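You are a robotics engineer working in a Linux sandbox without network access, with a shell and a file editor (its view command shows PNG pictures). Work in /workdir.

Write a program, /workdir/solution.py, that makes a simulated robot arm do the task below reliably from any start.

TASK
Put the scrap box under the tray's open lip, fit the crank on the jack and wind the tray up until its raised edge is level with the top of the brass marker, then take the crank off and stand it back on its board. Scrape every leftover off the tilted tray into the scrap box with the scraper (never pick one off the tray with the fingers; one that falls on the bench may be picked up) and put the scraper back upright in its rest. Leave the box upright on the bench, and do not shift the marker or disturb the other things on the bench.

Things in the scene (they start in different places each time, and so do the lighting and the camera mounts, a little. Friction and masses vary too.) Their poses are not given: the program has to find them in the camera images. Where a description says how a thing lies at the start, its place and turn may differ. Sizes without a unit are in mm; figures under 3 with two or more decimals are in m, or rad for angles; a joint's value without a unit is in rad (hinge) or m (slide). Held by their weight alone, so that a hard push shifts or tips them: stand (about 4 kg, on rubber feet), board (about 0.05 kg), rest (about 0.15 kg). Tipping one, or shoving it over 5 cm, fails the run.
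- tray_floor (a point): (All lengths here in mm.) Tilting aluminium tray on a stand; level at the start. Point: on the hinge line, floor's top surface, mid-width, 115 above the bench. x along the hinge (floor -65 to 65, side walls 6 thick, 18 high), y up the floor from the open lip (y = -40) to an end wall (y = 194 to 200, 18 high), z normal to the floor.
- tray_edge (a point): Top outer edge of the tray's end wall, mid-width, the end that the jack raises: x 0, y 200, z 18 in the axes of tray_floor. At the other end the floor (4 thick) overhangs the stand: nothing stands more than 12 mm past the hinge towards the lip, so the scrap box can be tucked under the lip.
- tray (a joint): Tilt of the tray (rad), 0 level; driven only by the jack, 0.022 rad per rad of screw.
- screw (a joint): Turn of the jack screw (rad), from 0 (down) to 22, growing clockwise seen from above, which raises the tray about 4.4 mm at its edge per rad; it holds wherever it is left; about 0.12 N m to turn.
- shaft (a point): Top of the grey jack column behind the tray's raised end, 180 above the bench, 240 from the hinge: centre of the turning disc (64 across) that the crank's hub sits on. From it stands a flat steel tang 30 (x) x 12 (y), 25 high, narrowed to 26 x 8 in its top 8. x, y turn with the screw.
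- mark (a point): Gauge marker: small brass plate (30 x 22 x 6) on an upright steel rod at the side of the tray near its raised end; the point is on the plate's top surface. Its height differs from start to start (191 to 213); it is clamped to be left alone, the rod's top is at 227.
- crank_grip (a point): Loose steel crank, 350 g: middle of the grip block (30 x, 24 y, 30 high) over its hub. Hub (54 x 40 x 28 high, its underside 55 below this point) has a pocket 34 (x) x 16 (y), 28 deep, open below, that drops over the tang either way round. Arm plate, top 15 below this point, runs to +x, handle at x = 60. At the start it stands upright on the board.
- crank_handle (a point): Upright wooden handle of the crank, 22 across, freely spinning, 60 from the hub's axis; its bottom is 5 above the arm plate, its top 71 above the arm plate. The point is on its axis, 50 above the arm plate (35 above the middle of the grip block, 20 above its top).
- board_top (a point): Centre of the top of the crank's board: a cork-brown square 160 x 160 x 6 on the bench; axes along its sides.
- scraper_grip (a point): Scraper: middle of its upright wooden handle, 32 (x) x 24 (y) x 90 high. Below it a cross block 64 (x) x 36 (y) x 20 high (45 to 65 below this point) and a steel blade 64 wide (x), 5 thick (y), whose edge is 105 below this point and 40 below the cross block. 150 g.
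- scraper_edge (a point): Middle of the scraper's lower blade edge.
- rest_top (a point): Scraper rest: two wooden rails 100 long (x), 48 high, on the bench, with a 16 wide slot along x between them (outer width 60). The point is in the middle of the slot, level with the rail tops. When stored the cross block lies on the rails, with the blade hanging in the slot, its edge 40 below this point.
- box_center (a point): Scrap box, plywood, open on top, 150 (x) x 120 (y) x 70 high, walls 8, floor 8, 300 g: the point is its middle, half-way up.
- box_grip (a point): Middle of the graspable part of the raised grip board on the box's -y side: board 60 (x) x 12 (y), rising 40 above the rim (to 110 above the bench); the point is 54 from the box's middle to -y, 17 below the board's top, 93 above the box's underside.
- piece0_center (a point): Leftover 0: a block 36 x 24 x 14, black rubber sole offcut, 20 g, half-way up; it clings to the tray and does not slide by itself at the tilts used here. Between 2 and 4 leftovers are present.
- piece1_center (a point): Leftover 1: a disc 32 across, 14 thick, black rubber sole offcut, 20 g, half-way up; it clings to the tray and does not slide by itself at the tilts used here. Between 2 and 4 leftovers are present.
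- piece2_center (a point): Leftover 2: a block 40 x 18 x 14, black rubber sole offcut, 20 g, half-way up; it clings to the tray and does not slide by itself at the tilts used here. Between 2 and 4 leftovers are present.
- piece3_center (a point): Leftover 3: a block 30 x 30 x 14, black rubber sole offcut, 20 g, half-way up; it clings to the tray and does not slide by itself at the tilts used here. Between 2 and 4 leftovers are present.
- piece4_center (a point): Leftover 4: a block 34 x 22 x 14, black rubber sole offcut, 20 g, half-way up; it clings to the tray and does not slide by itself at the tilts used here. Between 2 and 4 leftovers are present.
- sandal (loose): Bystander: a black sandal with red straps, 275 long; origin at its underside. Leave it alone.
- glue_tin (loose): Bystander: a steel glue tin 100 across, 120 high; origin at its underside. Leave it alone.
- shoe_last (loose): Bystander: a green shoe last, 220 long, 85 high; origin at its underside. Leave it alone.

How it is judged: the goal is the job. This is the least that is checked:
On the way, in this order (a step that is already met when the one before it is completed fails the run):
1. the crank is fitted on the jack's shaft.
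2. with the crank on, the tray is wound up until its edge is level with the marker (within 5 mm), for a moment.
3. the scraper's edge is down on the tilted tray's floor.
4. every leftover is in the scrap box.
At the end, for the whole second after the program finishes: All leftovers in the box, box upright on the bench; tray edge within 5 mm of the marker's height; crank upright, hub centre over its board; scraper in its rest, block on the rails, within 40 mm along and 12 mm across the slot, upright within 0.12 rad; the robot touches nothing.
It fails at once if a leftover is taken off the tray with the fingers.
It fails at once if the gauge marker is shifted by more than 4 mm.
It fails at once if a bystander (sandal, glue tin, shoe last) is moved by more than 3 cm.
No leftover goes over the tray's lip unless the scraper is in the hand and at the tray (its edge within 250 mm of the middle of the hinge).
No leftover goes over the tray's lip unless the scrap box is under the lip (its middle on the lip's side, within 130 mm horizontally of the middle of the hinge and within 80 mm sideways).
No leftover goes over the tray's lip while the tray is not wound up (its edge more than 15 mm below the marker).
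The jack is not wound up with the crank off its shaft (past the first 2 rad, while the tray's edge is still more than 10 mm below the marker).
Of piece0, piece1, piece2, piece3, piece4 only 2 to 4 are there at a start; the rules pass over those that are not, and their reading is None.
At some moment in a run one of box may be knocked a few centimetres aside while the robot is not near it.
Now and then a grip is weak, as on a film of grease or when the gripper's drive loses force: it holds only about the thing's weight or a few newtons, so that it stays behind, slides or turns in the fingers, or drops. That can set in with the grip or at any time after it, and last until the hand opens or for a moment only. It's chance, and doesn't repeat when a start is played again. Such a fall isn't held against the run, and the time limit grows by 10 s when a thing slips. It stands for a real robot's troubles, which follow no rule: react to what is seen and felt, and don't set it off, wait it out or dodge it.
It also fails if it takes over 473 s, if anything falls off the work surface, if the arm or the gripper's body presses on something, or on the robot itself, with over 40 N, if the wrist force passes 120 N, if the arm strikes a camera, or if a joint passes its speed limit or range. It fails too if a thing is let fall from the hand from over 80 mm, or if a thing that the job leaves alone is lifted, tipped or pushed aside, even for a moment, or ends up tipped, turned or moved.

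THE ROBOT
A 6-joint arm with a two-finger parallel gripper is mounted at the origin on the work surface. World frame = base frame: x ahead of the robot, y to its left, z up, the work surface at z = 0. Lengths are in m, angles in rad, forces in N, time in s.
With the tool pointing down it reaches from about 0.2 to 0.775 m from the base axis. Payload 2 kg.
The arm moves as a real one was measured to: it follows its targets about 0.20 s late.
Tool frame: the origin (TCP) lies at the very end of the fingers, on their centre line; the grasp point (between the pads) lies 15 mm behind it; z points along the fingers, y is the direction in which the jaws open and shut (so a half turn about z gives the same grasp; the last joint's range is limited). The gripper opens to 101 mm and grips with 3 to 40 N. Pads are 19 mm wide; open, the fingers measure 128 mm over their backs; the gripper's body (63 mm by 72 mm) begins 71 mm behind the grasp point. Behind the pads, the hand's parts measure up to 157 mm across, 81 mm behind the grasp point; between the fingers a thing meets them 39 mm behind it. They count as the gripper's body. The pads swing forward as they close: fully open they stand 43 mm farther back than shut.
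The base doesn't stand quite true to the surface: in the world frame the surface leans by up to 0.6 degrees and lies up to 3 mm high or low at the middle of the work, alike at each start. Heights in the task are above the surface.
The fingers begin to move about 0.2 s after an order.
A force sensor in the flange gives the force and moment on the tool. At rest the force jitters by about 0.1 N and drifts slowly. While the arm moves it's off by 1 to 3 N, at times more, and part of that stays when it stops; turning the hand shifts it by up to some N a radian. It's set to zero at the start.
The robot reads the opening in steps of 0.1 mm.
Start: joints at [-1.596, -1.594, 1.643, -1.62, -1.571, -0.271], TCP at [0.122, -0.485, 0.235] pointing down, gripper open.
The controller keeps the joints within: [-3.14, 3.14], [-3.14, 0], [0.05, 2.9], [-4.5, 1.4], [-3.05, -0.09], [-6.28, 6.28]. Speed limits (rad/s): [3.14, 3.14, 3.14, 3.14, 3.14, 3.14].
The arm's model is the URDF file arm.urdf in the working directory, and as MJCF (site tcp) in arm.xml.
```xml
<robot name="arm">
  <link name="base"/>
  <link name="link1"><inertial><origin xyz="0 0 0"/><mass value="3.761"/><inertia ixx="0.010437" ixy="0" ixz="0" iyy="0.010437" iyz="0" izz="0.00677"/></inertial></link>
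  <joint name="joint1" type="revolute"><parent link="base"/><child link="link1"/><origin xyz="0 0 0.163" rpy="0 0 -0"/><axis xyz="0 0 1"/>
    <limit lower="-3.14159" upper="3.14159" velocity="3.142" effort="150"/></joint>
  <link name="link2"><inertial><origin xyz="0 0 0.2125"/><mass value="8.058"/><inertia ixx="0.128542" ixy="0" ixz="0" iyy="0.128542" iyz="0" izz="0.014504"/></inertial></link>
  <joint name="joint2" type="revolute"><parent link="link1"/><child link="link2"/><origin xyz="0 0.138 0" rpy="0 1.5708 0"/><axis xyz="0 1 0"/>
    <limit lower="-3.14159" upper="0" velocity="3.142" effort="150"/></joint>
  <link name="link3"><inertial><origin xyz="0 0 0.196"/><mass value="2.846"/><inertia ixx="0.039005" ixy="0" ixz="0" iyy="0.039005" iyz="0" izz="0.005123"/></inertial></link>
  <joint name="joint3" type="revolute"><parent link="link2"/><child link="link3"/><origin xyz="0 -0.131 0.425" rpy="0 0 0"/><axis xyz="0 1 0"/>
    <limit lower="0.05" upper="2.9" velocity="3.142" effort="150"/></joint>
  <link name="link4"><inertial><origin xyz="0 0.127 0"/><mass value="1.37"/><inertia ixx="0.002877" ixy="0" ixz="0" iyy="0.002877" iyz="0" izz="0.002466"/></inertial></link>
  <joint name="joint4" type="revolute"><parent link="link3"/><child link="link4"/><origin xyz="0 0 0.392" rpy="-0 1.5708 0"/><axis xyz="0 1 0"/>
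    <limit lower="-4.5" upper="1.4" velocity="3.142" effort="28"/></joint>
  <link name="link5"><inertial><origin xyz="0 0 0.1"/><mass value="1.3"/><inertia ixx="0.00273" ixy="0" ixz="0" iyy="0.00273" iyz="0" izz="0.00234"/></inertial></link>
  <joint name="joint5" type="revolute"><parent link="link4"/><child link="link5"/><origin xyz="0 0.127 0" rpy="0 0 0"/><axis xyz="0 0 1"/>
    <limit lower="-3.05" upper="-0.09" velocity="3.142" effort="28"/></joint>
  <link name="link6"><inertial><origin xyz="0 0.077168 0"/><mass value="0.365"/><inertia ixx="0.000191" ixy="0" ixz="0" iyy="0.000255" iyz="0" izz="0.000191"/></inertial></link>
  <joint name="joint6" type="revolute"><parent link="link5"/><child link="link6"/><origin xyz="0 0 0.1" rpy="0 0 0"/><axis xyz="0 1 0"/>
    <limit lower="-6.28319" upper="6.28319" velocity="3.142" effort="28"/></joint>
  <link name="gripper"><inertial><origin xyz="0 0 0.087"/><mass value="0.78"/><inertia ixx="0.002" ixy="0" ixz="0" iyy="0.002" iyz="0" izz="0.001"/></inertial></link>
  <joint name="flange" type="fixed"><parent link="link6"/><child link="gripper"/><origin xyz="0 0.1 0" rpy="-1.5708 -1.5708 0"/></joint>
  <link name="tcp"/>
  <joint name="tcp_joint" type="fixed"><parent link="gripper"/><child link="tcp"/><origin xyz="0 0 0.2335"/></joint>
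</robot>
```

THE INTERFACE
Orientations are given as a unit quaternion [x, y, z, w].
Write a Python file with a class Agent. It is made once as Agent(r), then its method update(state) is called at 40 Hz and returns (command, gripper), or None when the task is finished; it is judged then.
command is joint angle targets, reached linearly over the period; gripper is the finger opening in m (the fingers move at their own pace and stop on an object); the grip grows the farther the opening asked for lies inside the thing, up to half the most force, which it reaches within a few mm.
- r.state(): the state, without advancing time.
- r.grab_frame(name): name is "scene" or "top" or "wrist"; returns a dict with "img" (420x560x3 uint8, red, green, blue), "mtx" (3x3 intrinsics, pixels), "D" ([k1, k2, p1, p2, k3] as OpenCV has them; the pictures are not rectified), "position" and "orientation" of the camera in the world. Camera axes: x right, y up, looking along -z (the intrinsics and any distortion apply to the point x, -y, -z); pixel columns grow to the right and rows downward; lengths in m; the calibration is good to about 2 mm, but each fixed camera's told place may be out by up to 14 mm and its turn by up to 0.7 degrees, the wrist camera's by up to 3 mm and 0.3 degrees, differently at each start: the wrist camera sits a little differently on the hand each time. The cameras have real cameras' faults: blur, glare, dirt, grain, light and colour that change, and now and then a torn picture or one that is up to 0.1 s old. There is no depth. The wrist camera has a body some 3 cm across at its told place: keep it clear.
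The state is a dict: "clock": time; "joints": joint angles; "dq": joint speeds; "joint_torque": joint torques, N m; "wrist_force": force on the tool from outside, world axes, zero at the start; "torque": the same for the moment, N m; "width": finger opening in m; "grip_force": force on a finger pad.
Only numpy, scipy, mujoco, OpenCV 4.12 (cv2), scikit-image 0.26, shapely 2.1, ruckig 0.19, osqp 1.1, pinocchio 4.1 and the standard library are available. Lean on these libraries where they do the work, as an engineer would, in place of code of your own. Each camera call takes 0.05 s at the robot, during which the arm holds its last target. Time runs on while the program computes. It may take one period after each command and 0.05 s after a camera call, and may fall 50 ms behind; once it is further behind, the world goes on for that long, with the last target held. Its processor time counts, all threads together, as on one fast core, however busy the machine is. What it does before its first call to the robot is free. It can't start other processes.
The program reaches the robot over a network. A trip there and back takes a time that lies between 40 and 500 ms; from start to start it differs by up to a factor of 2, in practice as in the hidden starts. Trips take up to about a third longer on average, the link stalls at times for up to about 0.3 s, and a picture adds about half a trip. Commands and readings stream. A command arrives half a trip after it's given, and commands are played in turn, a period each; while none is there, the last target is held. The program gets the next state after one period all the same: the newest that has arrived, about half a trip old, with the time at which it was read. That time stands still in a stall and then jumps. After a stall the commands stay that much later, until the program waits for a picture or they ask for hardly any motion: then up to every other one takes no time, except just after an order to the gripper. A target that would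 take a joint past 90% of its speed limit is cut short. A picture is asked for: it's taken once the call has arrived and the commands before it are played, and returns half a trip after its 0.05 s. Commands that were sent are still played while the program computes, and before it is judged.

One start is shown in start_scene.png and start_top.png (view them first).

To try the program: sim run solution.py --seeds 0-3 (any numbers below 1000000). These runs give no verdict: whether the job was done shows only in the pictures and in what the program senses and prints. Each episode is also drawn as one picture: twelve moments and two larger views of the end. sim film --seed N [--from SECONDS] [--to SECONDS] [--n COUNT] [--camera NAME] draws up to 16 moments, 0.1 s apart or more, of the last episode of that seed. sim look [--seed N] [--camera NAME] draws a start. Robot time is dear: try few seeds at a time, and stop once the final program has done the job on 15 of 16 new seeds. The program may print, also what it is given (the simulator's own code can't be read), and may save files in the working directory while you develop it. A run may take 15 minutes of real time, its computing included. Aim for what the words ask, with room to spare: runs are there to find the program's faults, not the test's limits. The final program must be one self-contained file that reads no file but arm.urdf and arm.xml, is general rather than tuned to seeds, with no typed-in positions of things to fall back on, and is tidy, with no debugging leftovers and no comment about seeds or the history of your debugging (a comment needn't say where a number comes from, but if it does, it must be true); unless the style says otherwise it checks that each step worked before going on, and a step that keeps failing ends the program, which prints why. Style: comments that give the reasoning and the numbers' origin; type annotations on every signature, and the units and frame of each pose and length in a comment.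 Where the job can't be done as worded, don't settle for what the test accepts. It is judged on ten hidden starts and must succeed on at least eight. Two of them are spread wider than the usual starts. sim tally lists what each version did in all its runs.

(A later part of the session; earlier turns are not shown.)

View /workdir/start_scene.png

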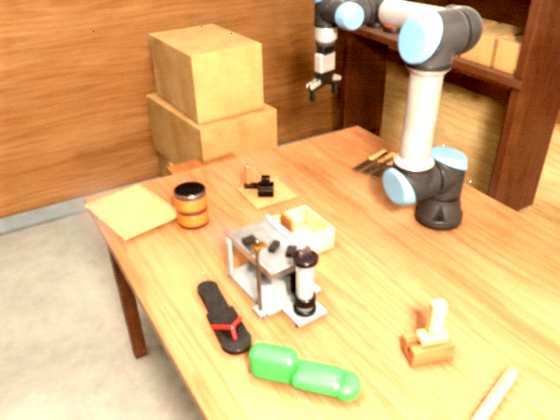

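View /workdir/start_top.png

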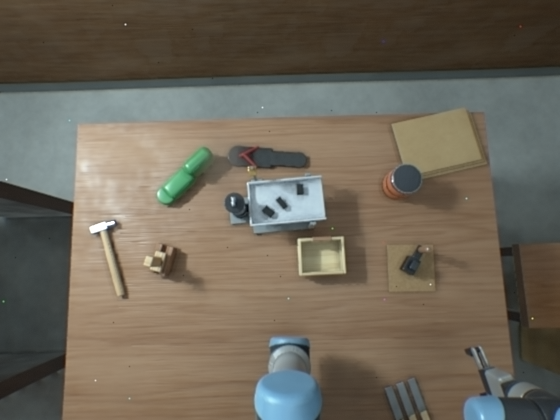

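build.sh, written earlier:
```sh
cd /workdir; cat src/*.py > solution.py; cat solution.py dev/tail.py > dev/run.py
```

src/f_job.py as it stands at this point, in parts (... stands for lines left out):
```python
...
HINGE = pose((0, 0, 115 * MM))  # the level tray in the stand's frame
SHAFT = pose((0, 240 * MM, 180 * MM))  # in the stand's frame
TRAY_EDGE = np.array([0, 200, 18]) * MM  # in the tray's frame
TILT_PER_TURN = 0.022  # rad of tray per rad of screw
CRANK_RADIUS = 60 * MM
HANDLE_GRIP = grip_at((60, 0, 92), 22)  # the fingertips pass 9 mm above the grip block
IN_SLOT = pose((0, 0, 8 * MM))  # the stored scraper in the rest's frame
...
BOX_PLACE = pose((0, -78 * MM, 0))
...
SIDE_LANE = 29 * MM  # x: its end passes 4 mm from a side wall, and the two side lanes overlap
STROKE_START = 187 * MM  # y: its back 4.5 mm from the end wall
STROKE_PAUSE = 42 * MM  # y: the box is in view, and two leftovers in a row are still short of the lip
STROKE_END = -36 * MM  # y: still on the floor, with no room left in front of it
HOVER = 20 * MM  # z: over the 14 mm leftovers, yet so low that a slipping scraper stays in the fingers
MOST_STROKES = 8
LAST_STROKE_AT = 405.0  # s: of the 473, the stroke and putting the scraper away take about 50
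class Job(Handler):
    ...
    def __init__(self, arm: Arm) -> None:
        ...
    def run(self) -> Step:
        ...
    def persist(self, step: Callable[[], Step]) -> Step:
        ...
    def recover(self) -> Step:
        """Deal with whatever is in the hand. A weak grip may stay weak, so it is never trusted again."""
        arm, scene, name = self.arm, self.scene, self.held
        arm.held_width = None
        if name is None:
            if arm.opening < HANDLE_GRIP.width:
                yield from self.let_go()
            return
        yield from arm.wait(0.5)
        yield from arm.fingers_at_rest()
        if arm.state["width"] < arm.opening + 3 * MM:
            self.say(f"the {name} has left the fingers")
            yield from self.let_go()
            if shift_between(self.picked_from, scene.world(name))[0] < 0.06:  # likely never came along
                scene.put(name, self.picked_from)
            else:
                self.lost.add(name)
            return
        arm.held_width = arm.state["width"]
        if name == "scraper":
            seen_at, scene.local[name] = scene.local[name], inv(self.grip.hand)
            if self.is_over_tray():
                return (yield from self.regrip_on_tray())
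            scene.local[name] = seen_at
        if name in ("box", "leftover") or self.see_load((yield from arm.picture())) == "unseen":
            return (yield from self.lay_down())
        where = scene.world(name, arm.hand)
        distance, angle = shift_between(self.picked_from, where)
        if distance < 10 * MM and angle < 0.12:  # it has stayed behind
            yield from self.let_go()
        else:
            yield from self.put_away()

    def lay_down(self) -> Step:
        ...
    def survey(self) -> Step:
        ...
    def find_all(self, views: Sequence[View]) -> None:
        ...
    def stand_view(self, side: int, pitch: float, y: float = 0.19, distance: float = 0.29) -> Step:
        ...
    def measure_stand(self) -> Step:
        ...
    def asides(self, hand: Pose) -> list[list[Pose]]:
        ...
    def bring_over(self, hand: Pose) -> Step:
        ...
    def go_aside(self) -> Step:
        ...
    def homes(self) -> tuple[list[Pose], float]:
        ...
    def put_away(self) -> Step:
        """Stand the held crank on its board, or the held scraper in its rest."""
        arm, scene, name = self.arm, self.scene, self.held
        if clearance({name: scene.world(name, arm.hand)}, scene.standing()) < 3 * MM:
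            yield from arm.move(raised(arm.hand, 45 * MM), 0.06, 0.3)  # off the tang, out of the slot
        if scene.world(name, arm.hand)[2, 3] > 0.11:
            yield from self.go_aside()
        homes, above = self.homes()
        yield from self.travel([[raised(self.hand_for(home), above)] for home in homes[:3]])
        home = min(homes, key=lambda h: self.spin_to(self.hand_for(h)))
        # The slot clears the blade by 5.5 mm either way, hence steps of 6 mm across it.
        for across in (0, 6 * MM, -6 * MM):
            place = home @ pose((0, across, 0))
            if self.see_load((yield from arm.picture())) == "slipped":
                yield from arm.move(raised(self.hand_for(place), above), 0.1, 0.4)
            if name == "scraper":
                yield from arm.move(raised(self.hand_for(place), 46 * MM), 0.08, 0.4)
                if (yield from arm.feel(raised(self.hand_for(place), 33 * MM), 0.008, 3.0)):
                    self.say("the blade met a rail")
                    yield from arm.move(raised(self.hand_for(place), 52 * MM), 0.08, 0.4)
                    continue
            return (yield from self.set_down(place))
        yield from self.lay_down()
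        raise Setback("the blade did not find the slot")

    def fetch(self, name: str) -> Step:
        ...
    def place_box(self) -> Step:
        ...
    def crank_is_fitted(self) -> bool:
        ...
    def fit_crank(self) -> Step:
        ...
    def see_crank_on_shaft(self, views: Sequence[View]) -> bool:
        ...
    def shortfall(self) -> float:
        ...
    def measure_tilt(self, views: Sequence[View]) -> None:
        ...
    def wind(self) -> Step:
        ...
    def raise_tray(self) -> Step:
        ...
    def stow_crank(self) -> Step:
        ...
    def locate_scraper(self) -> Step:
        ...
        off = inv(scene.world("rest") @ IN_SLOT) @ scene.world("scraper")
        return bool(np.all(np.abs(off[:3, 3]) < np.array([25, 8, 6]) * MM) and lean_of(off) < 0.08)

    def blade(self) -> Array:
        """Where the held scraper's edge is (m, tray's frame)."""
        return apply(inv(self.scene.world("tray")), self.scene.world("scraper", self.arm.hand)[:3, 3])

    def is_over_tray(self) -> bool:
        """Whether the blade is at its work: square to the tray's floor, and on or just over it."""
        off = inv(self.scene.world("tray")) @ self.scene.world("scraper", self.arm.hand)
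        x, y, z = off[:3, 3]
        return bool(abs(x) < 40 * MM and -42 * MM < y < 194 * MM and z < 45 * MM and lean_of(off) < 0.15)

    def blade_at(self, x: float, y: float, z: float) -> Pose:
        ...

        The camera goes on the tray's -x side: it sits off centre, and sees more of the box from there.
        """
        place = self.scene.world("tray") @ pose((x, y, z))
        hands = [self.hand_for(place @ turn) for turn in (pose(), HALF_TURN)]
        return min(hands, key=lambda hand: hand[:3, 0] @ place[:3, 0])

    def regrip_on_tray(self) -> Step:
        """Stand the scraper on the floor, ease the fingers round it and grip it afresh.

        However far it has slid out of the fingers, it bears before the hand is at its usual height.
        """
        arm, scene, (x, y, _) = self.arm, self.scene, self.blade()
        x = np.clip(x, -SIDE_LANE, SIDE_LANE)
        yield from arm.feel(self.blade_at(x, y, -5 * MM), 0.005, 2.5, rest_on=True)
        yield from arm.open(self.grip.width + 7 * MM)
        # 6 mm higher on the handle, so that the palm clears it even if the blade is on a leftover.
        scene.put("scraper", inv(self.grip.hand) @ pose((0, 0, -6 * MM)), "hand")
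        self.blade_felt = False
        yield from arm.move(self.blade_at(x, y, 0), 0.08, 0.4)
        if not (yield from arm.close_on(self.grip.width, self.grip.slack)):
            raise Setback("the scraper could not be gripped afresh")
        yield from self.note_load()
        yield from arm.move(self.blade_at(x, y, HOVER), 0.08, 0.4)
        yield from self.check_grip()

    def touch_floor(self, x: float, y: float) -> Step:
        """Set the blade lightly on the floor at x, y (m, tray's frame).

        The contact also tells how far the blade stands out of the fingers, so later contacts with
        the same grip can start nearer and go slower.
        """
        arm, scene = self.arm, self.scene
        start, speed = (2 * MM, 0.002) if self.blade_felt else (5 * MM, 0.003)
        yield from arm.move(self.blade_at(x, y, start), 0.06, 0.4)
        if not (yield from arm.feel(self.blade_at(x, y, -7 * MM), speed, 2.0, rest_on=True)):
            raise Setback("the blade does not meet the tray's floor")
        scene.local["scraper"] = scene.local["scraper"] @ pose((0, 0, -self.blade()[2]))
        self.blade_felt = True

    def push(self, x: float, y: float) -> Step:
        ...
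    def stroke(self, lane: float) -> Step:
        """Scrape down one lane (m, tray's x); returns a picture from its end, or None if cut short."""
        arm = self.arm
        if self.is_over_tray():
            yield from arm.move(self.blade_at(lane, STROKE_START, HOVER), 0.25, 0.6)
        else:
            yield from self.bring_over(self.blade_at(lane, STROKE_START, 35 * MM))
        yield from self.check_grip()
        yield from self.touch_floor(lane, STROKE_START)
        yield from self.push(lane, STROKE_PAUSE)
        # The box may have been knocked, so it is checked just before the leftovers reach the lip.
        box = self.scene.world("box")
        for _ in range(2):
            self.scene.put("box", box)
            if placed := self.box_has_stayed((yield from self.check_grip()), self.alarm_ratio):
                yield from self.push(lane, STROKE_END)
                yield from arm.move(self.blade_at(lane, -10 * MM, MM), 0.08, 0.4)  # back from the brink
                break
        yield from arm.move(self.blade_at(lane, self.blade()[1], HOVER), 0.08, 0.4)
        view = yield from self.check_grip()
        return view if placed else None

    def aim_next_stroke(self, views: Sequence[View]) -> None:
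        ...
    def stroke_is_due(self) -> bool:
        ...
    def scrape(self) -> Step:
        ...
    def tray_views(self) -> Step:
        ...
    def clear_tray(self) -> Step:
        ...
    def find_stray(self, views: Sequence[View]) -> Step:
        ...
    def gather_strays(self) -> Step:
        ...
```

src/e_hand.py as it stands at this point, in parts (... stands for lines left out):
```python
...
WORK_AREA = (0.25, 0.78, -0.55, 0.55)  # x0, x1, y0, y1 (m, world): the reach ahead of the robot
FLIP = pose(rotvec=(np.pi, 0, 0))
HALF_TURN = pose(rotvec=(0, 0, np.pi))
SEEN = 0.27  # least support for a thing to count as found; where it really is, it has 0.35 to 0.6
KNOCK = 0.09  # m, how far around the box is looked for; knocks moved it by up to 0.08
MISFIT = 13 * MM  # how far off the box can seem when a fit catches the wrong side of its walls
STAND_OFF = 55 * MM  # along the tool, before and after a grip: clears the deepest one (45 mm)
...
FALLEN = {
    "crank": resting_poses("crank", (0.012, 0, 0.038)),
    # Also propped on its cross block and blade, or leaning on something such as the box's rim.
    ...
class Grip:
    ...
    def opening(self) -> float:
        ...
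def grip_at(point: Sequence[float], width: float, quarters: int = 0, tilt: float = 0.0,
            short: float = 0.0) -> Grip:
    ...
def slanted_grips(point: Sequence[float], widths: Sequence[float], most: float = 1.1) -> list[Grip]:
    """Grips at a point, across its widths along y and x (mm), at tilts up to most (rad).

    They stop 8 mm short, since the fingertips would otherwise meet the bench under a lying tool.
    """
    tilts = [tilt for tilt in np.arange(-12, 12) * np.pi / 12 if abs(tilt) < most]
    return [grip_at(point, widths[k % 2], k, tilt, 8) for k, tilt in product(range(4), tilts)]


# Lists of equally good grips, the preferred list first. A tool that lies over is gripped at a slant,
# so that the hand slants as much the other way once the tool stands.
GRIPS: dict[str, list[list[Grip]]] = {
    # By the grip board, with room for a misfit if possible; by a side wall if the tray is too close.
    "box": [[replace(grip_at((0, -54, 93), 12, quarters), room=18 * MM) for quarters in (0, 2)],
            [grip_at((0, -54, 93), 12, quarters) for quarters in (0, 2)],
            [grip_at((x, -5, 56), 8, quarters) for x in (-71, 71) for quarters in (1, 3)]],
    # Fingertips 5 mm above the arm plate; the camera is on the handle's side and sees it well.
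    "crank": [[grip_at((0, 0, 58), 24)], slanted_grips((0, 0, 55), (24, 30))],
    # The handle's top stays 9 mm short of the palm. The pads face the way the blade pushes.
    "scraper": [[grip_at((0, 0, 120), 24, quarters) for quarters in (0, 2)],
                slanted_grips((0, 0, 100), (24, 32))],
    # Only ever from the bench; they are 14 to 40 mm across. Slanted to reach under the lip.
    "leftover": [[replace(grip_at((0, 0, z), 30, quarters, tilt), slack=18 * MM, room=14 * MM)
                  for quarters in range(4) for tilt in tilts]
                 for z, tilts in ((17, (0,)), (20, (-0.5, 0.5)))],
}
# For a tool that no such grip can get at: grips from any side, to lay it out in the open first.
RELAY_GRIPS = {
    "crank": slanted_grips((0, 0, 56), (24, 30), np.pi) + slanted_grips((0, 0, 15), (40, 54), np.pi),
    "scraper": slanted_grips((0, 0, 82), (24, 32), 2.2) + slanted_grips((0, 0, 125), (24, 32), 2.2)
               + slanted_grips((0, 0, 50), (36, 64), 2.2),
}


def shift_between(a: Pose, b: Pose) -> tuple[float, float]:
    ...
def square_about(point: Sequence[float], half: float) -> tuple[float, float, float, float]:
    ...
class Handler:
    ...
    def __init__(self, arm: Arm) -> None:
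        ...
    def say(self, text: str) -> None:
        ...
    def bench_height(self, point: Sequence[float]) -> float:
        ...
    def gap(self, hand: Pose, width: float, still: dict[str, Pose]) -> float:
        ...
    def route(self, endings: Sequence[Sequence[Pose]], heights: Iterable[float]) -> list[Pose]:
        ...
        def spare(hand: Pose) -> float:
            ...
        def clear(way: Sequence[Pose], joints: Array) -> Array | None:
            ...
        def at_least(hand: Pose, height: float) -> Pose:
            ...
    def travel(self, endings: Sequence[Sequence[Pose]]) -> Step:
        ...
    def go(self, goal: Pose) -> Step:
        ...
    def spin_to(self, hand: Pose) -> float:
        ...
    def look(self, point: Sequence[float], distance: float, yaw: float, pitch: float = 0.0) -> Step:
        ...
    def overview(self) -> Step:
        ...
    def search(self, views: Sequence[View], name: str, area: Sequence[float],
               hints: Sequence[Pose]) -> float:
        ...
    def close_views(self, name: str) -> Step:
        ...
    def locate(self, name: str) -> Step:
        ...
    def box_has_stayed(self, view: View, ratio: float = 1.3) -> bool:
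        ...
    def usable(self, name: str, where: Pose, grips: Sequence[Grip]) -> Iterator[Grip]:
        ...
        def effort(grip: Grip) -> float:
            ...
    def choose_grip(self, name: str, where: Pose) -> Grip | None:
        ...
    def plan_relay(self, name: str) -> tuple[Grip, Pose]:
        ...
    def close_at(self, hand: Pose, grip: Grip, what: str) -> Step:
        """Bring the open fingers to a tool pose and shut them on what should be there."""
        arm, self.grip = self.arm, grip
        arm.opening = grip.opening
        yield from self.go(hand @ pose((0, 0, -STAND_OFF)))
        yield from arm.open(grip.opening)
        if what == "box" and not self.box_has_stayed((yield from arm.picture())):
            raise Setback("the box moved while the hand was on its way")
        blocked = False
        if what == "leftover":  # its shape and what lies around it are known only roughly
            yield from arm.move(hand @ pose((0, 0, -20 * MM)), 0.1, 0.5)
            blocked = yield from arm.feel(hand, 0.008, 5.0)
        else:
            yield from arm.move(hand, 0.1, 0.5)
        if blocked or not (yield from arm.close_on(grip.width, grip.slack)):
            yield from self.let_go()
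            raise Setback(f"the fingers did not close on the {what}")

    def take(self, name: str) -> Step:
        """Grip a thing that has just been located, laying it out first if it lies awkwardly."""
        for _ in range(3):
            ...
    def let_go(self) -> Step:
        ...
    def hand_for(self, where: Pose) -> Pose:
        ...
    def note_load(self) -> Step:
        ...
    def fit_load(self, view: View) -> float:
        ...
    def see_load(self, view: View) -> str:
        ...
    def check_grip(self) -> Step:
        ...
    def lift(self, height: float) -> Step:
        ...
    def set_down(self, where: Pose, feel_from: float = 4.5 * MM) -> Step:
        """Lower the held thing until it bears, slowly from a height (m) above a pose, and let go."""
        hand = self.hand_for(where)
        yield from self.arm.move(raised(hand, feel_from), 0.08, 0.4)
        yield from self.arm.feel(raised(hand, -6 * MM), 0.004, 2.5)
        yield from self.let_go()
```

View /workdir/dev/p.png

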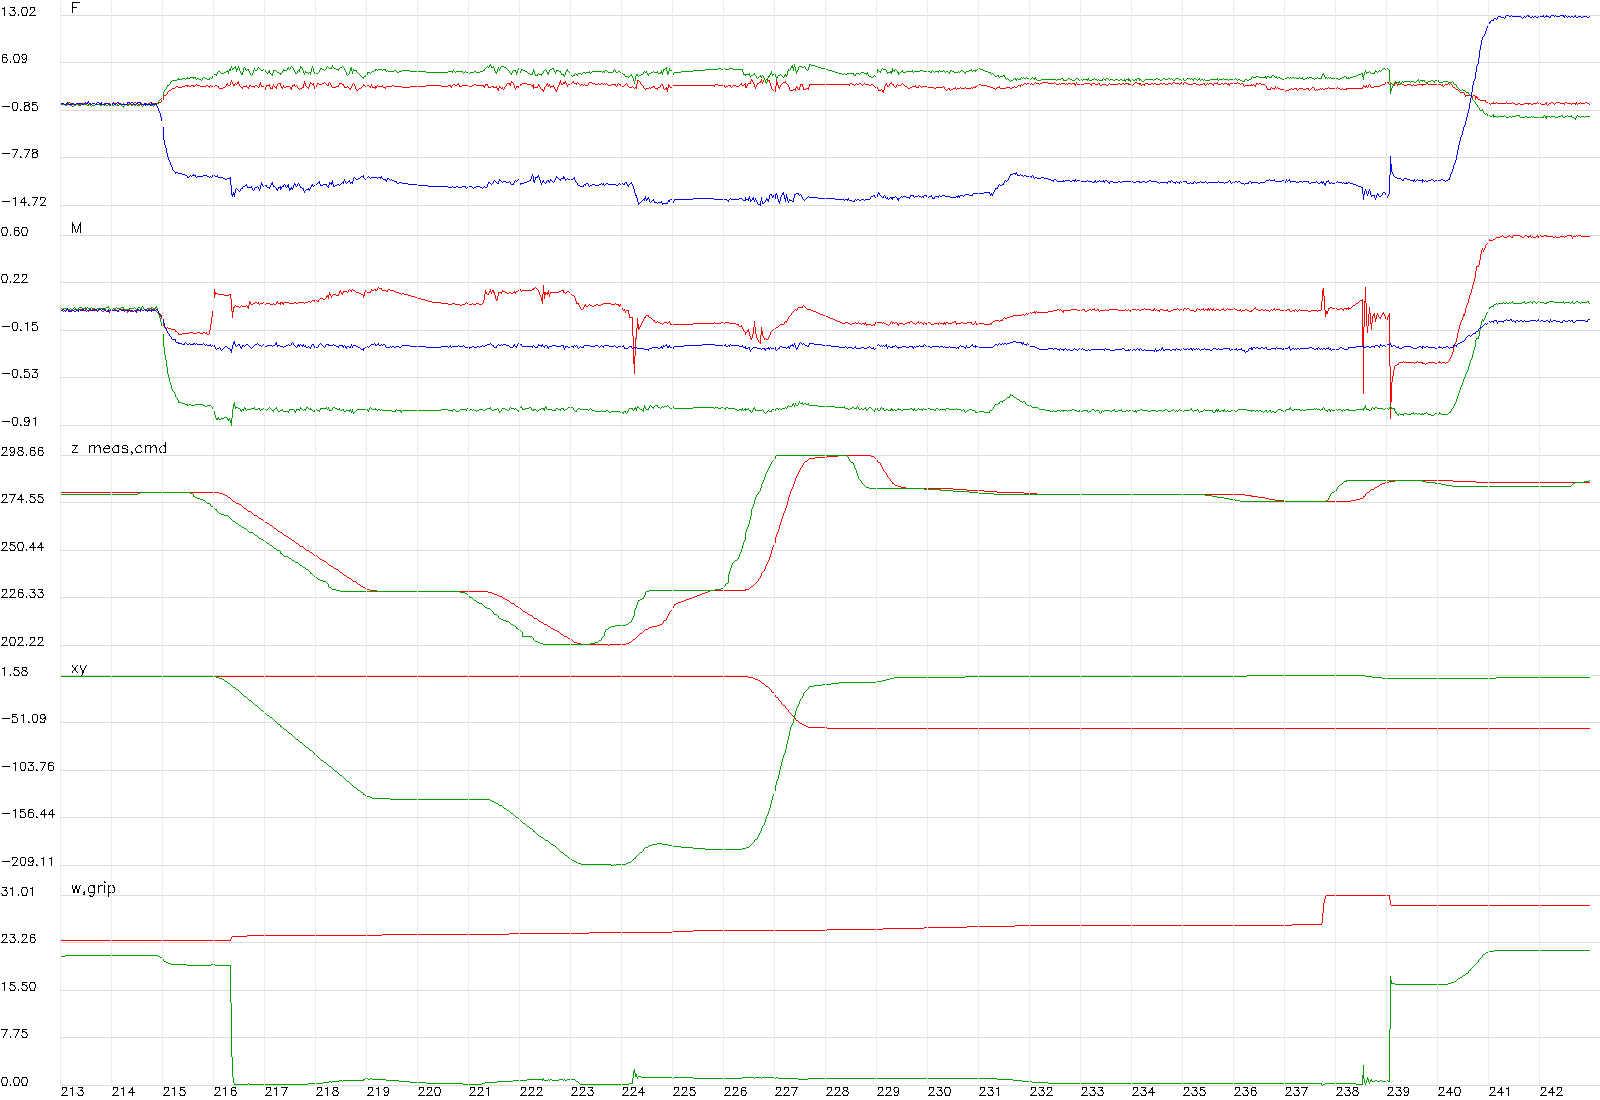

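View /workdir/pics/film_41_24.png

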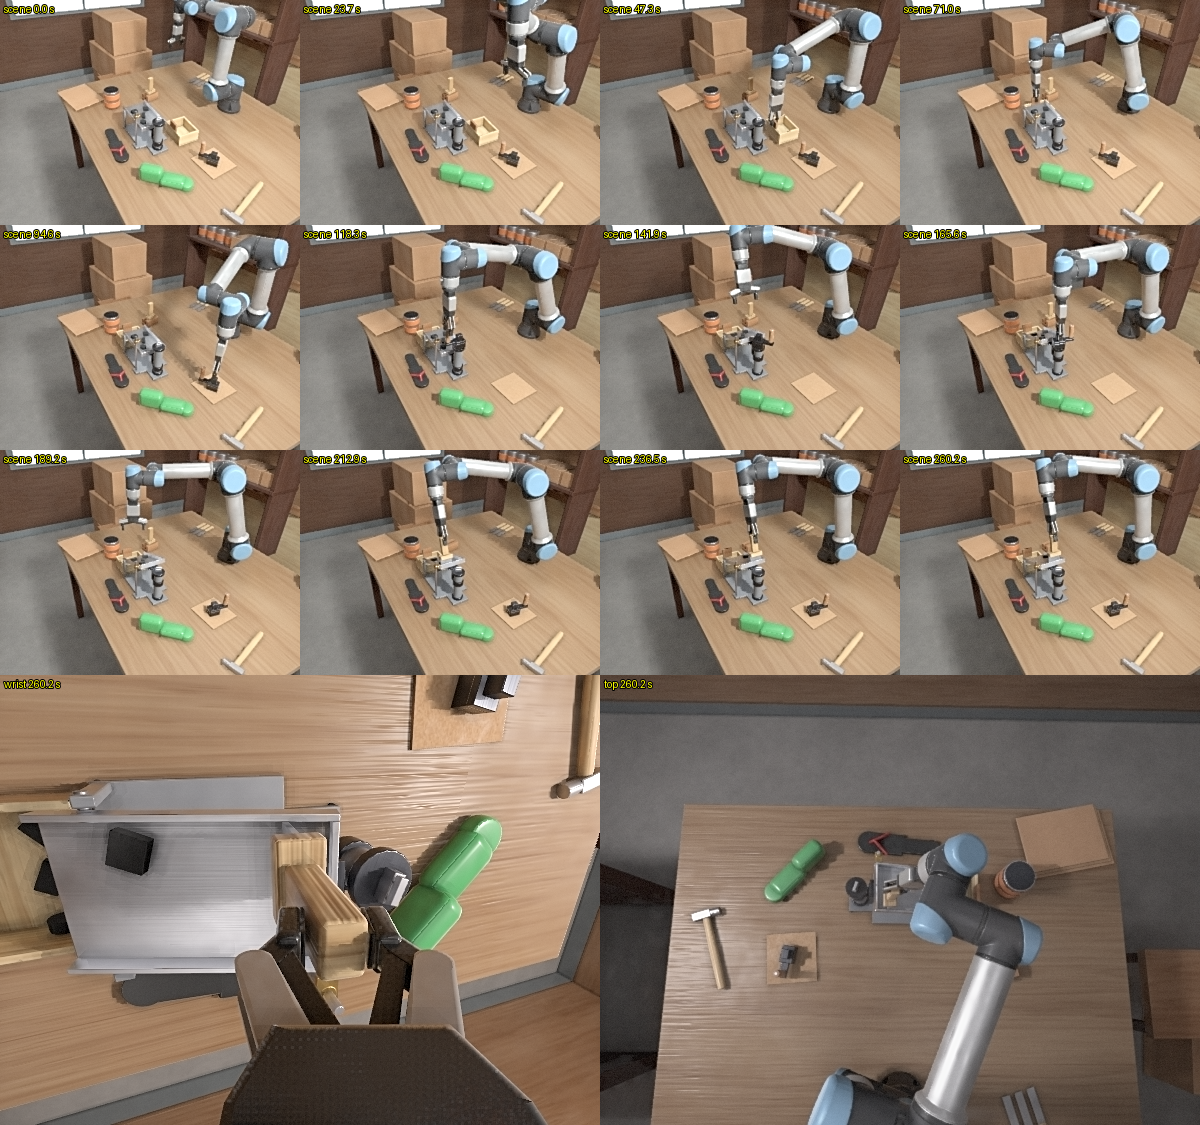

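```bash
cd /workdir && python - <<'E'
p='src/f_job.py'; s=open(p).read()
a=s.index("    def regrip_on_tray("); b=s.index("    def touch_floor(")
s=s[:a]+'''    def regrip_on_tray(self) -> Step:
        """Grip afresh a scraper that has slid down to the floor; lifting it would leave it behind."""
        arm, scene, (x, y, _) = self.arm, self.scene, self.blade()
        # Away from the side walls and the lip, then down until it surely bears, whatever was seen.
        shift = (np.clip(x, -20 * MM, 20 * MM) - x, max(y, 25 * MM) - y, 0)
        yield from arm.move(pose(scene.world("tray")[:3, :3] @ shift) @ arm.hand, 0.03, 0.3)
        x, y, _ = self.blade()
        # The new grip is 6 mm higher, so that the palm clears the handle even on top of a leftover.
        scene.put("scraper", inv(self.grip.hand) @ pose((0, 0, -6 * MM)), "hand")
        yield from arm.feel(arm.hand @ pose((0, 0, self.blade()[2] + 10 * MM)), 0.005, 2.5, rest_on=True)
        yield from arm.open(self.grip.width + 5 * MM)
        yield from arm.move(self.blade_at(x, y, 0), 0.08, 0.4)
        # Its edge has slid downhill meanwhile; the pads can square it up only once it is lifted.
        yield from arm.close_on(self.grip.width, 10 * MM)
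        yield from arm.move(self.blade_at(x, y, HOVER), 0.05, 0.4)
        self.blade_felt = False
        if not (yield from arm.close_on(self.grip.width, self.grip.slack)):
            raise Setback("the scraper could not be gripped afresh")
        yield from self.note_load()

'''+s[b:]
s=s.replace('''        if name == "scraper":
            seen_at, scene.local[name] = scene.local[name], inv(self.grip.hand)
            if self.is_over_tray():
                return (yield from self.regrip_on_tray())
            scene.local[name] = seen_at
''','').replace('''            yield from self.let_go()
        else:
            yield from self.put_away()
''','''            yield from self.let_go()
        elif name == "scraper" and self.is_over_tray(10 * MM):
            yield from self.regrip_on_tray()
        else:
            yield from self.put_away()
''')
s=s.replace('''    def is_over_tray(self) -> bool:
        """Whether the blade is at its work: square to the tray's floor, and on or just over it."""''','''    def is_over_tray(self, height: float) -> bool:
        """Whether the blade is about square to the tray's floor, and less than height (m) over it."""''').replace("z < 45 * MM and lean_of(off) < 0.15","z < height and lean_of(off) < 0.3").replace("self.is_over_tray():","self.is_over_tray(2 * HOVER):")
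open(p,'w').write(s)
p='src/e_hand.py'; s=open(p).read()
a=s.index("    # Only ever from the bench;"); b=s.index("}\n# For a tool that no such")
s=s[:a]+'''    # Only ever from the bench. Off centre next to the box's wall, slanted to reach under the lip.
    "leftover": [[leftover_grip(quarters, tilt, aside) for quarters, tilt, aside in product(range(4), *ways)]
                 for ways in (((0,), (0,)), ((0,), (-9, 9)), ((-0.5, 0.5), (0,)))],
'''+s[b:]
s=s.replace('''# Lists of equally good grips''','''def leftover_grip(quarters: int, tilt: float, aside: float) -> Grip:
    """Grip for anything 14 to 40 mm across, the pads' middle aside (mm) of its own."""
    centred = grip_at((0, 0, 20 if tilt else 17), 30, quarters, tilt)
    return Grip(centred.hand @ pose((aside * MM, 0, 0)), centred.width, 18 * MM, 14 * MM)


# Lists of equally good grips''')
open(p,'w').write(s)
E
sh dev/build.sh; sed -n '/left the fingers/,$p' dev/log_28.txt; python dev/rec.py 66ecc0 197 245
```

View /workdir/dev/m.png

```text
    [189.0 s] the scraper has left the fingers
    [195.4 s] #search [0.53, 0.53, 0.53] box [576.3, -83.0, 2.0, 0.0, 0.0, -8.0]
    [199.8 s] #search [0.47, 0.48] scraper [518.4, 119.1, 15.1, 75.5, 66.3, 61.3]
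    [209.5 s] #search [0.32, 0.25] scraper [550.5, 138.2, 49.0, -4.3, 43.7, 165.1]
    [209.5 s] the scraper is not where it was expected
    [221.2 s] #search [0.36, 0.4] scraper [730.6, 138.1, 192.1, -121.5, -0.2, 103.4]
    [237.7 s] #search [0.37, 0.4] scraper [823.1, 115.4, -24.2, 20.3, -29.4, -139.0]
    [244.4 s] setback: the fingers did not close on the scraper
    [250.5 s] #search [0.52, 0.52, 0.52] box [576.5, -83.3, 2.0, 0.0, 0.0, -7.9]
    [256.1 s] #search [0.27, 0.27] scraper [838.3, 113.8, 16.5, 27.7, -0.8, -5.9]
    [262.9 s] setback: the fingers did not close on the scraper
    [269.3 s] #search [0.54, 0.54, 0.54] box [576.0, -83.0, 2.0, 0.0, 0.0, -7.9]
    [269.3 s] setback: no place from which to look at [0.835 0.079 0.082]
    [276.0 s] #search [0.53, 0.53, 0.53] box [576.2, -82.9, 2.0, 0.0, 0.0, -7.8]
    [276.0 s] setback: no place from which to look at [0.835 0.079 0.082]
    [276.0 s] stopped: 'clear tray' went wrong six times
seed 28 drawn, picture: /workdir/pics/film_40_28.png
1 run
```

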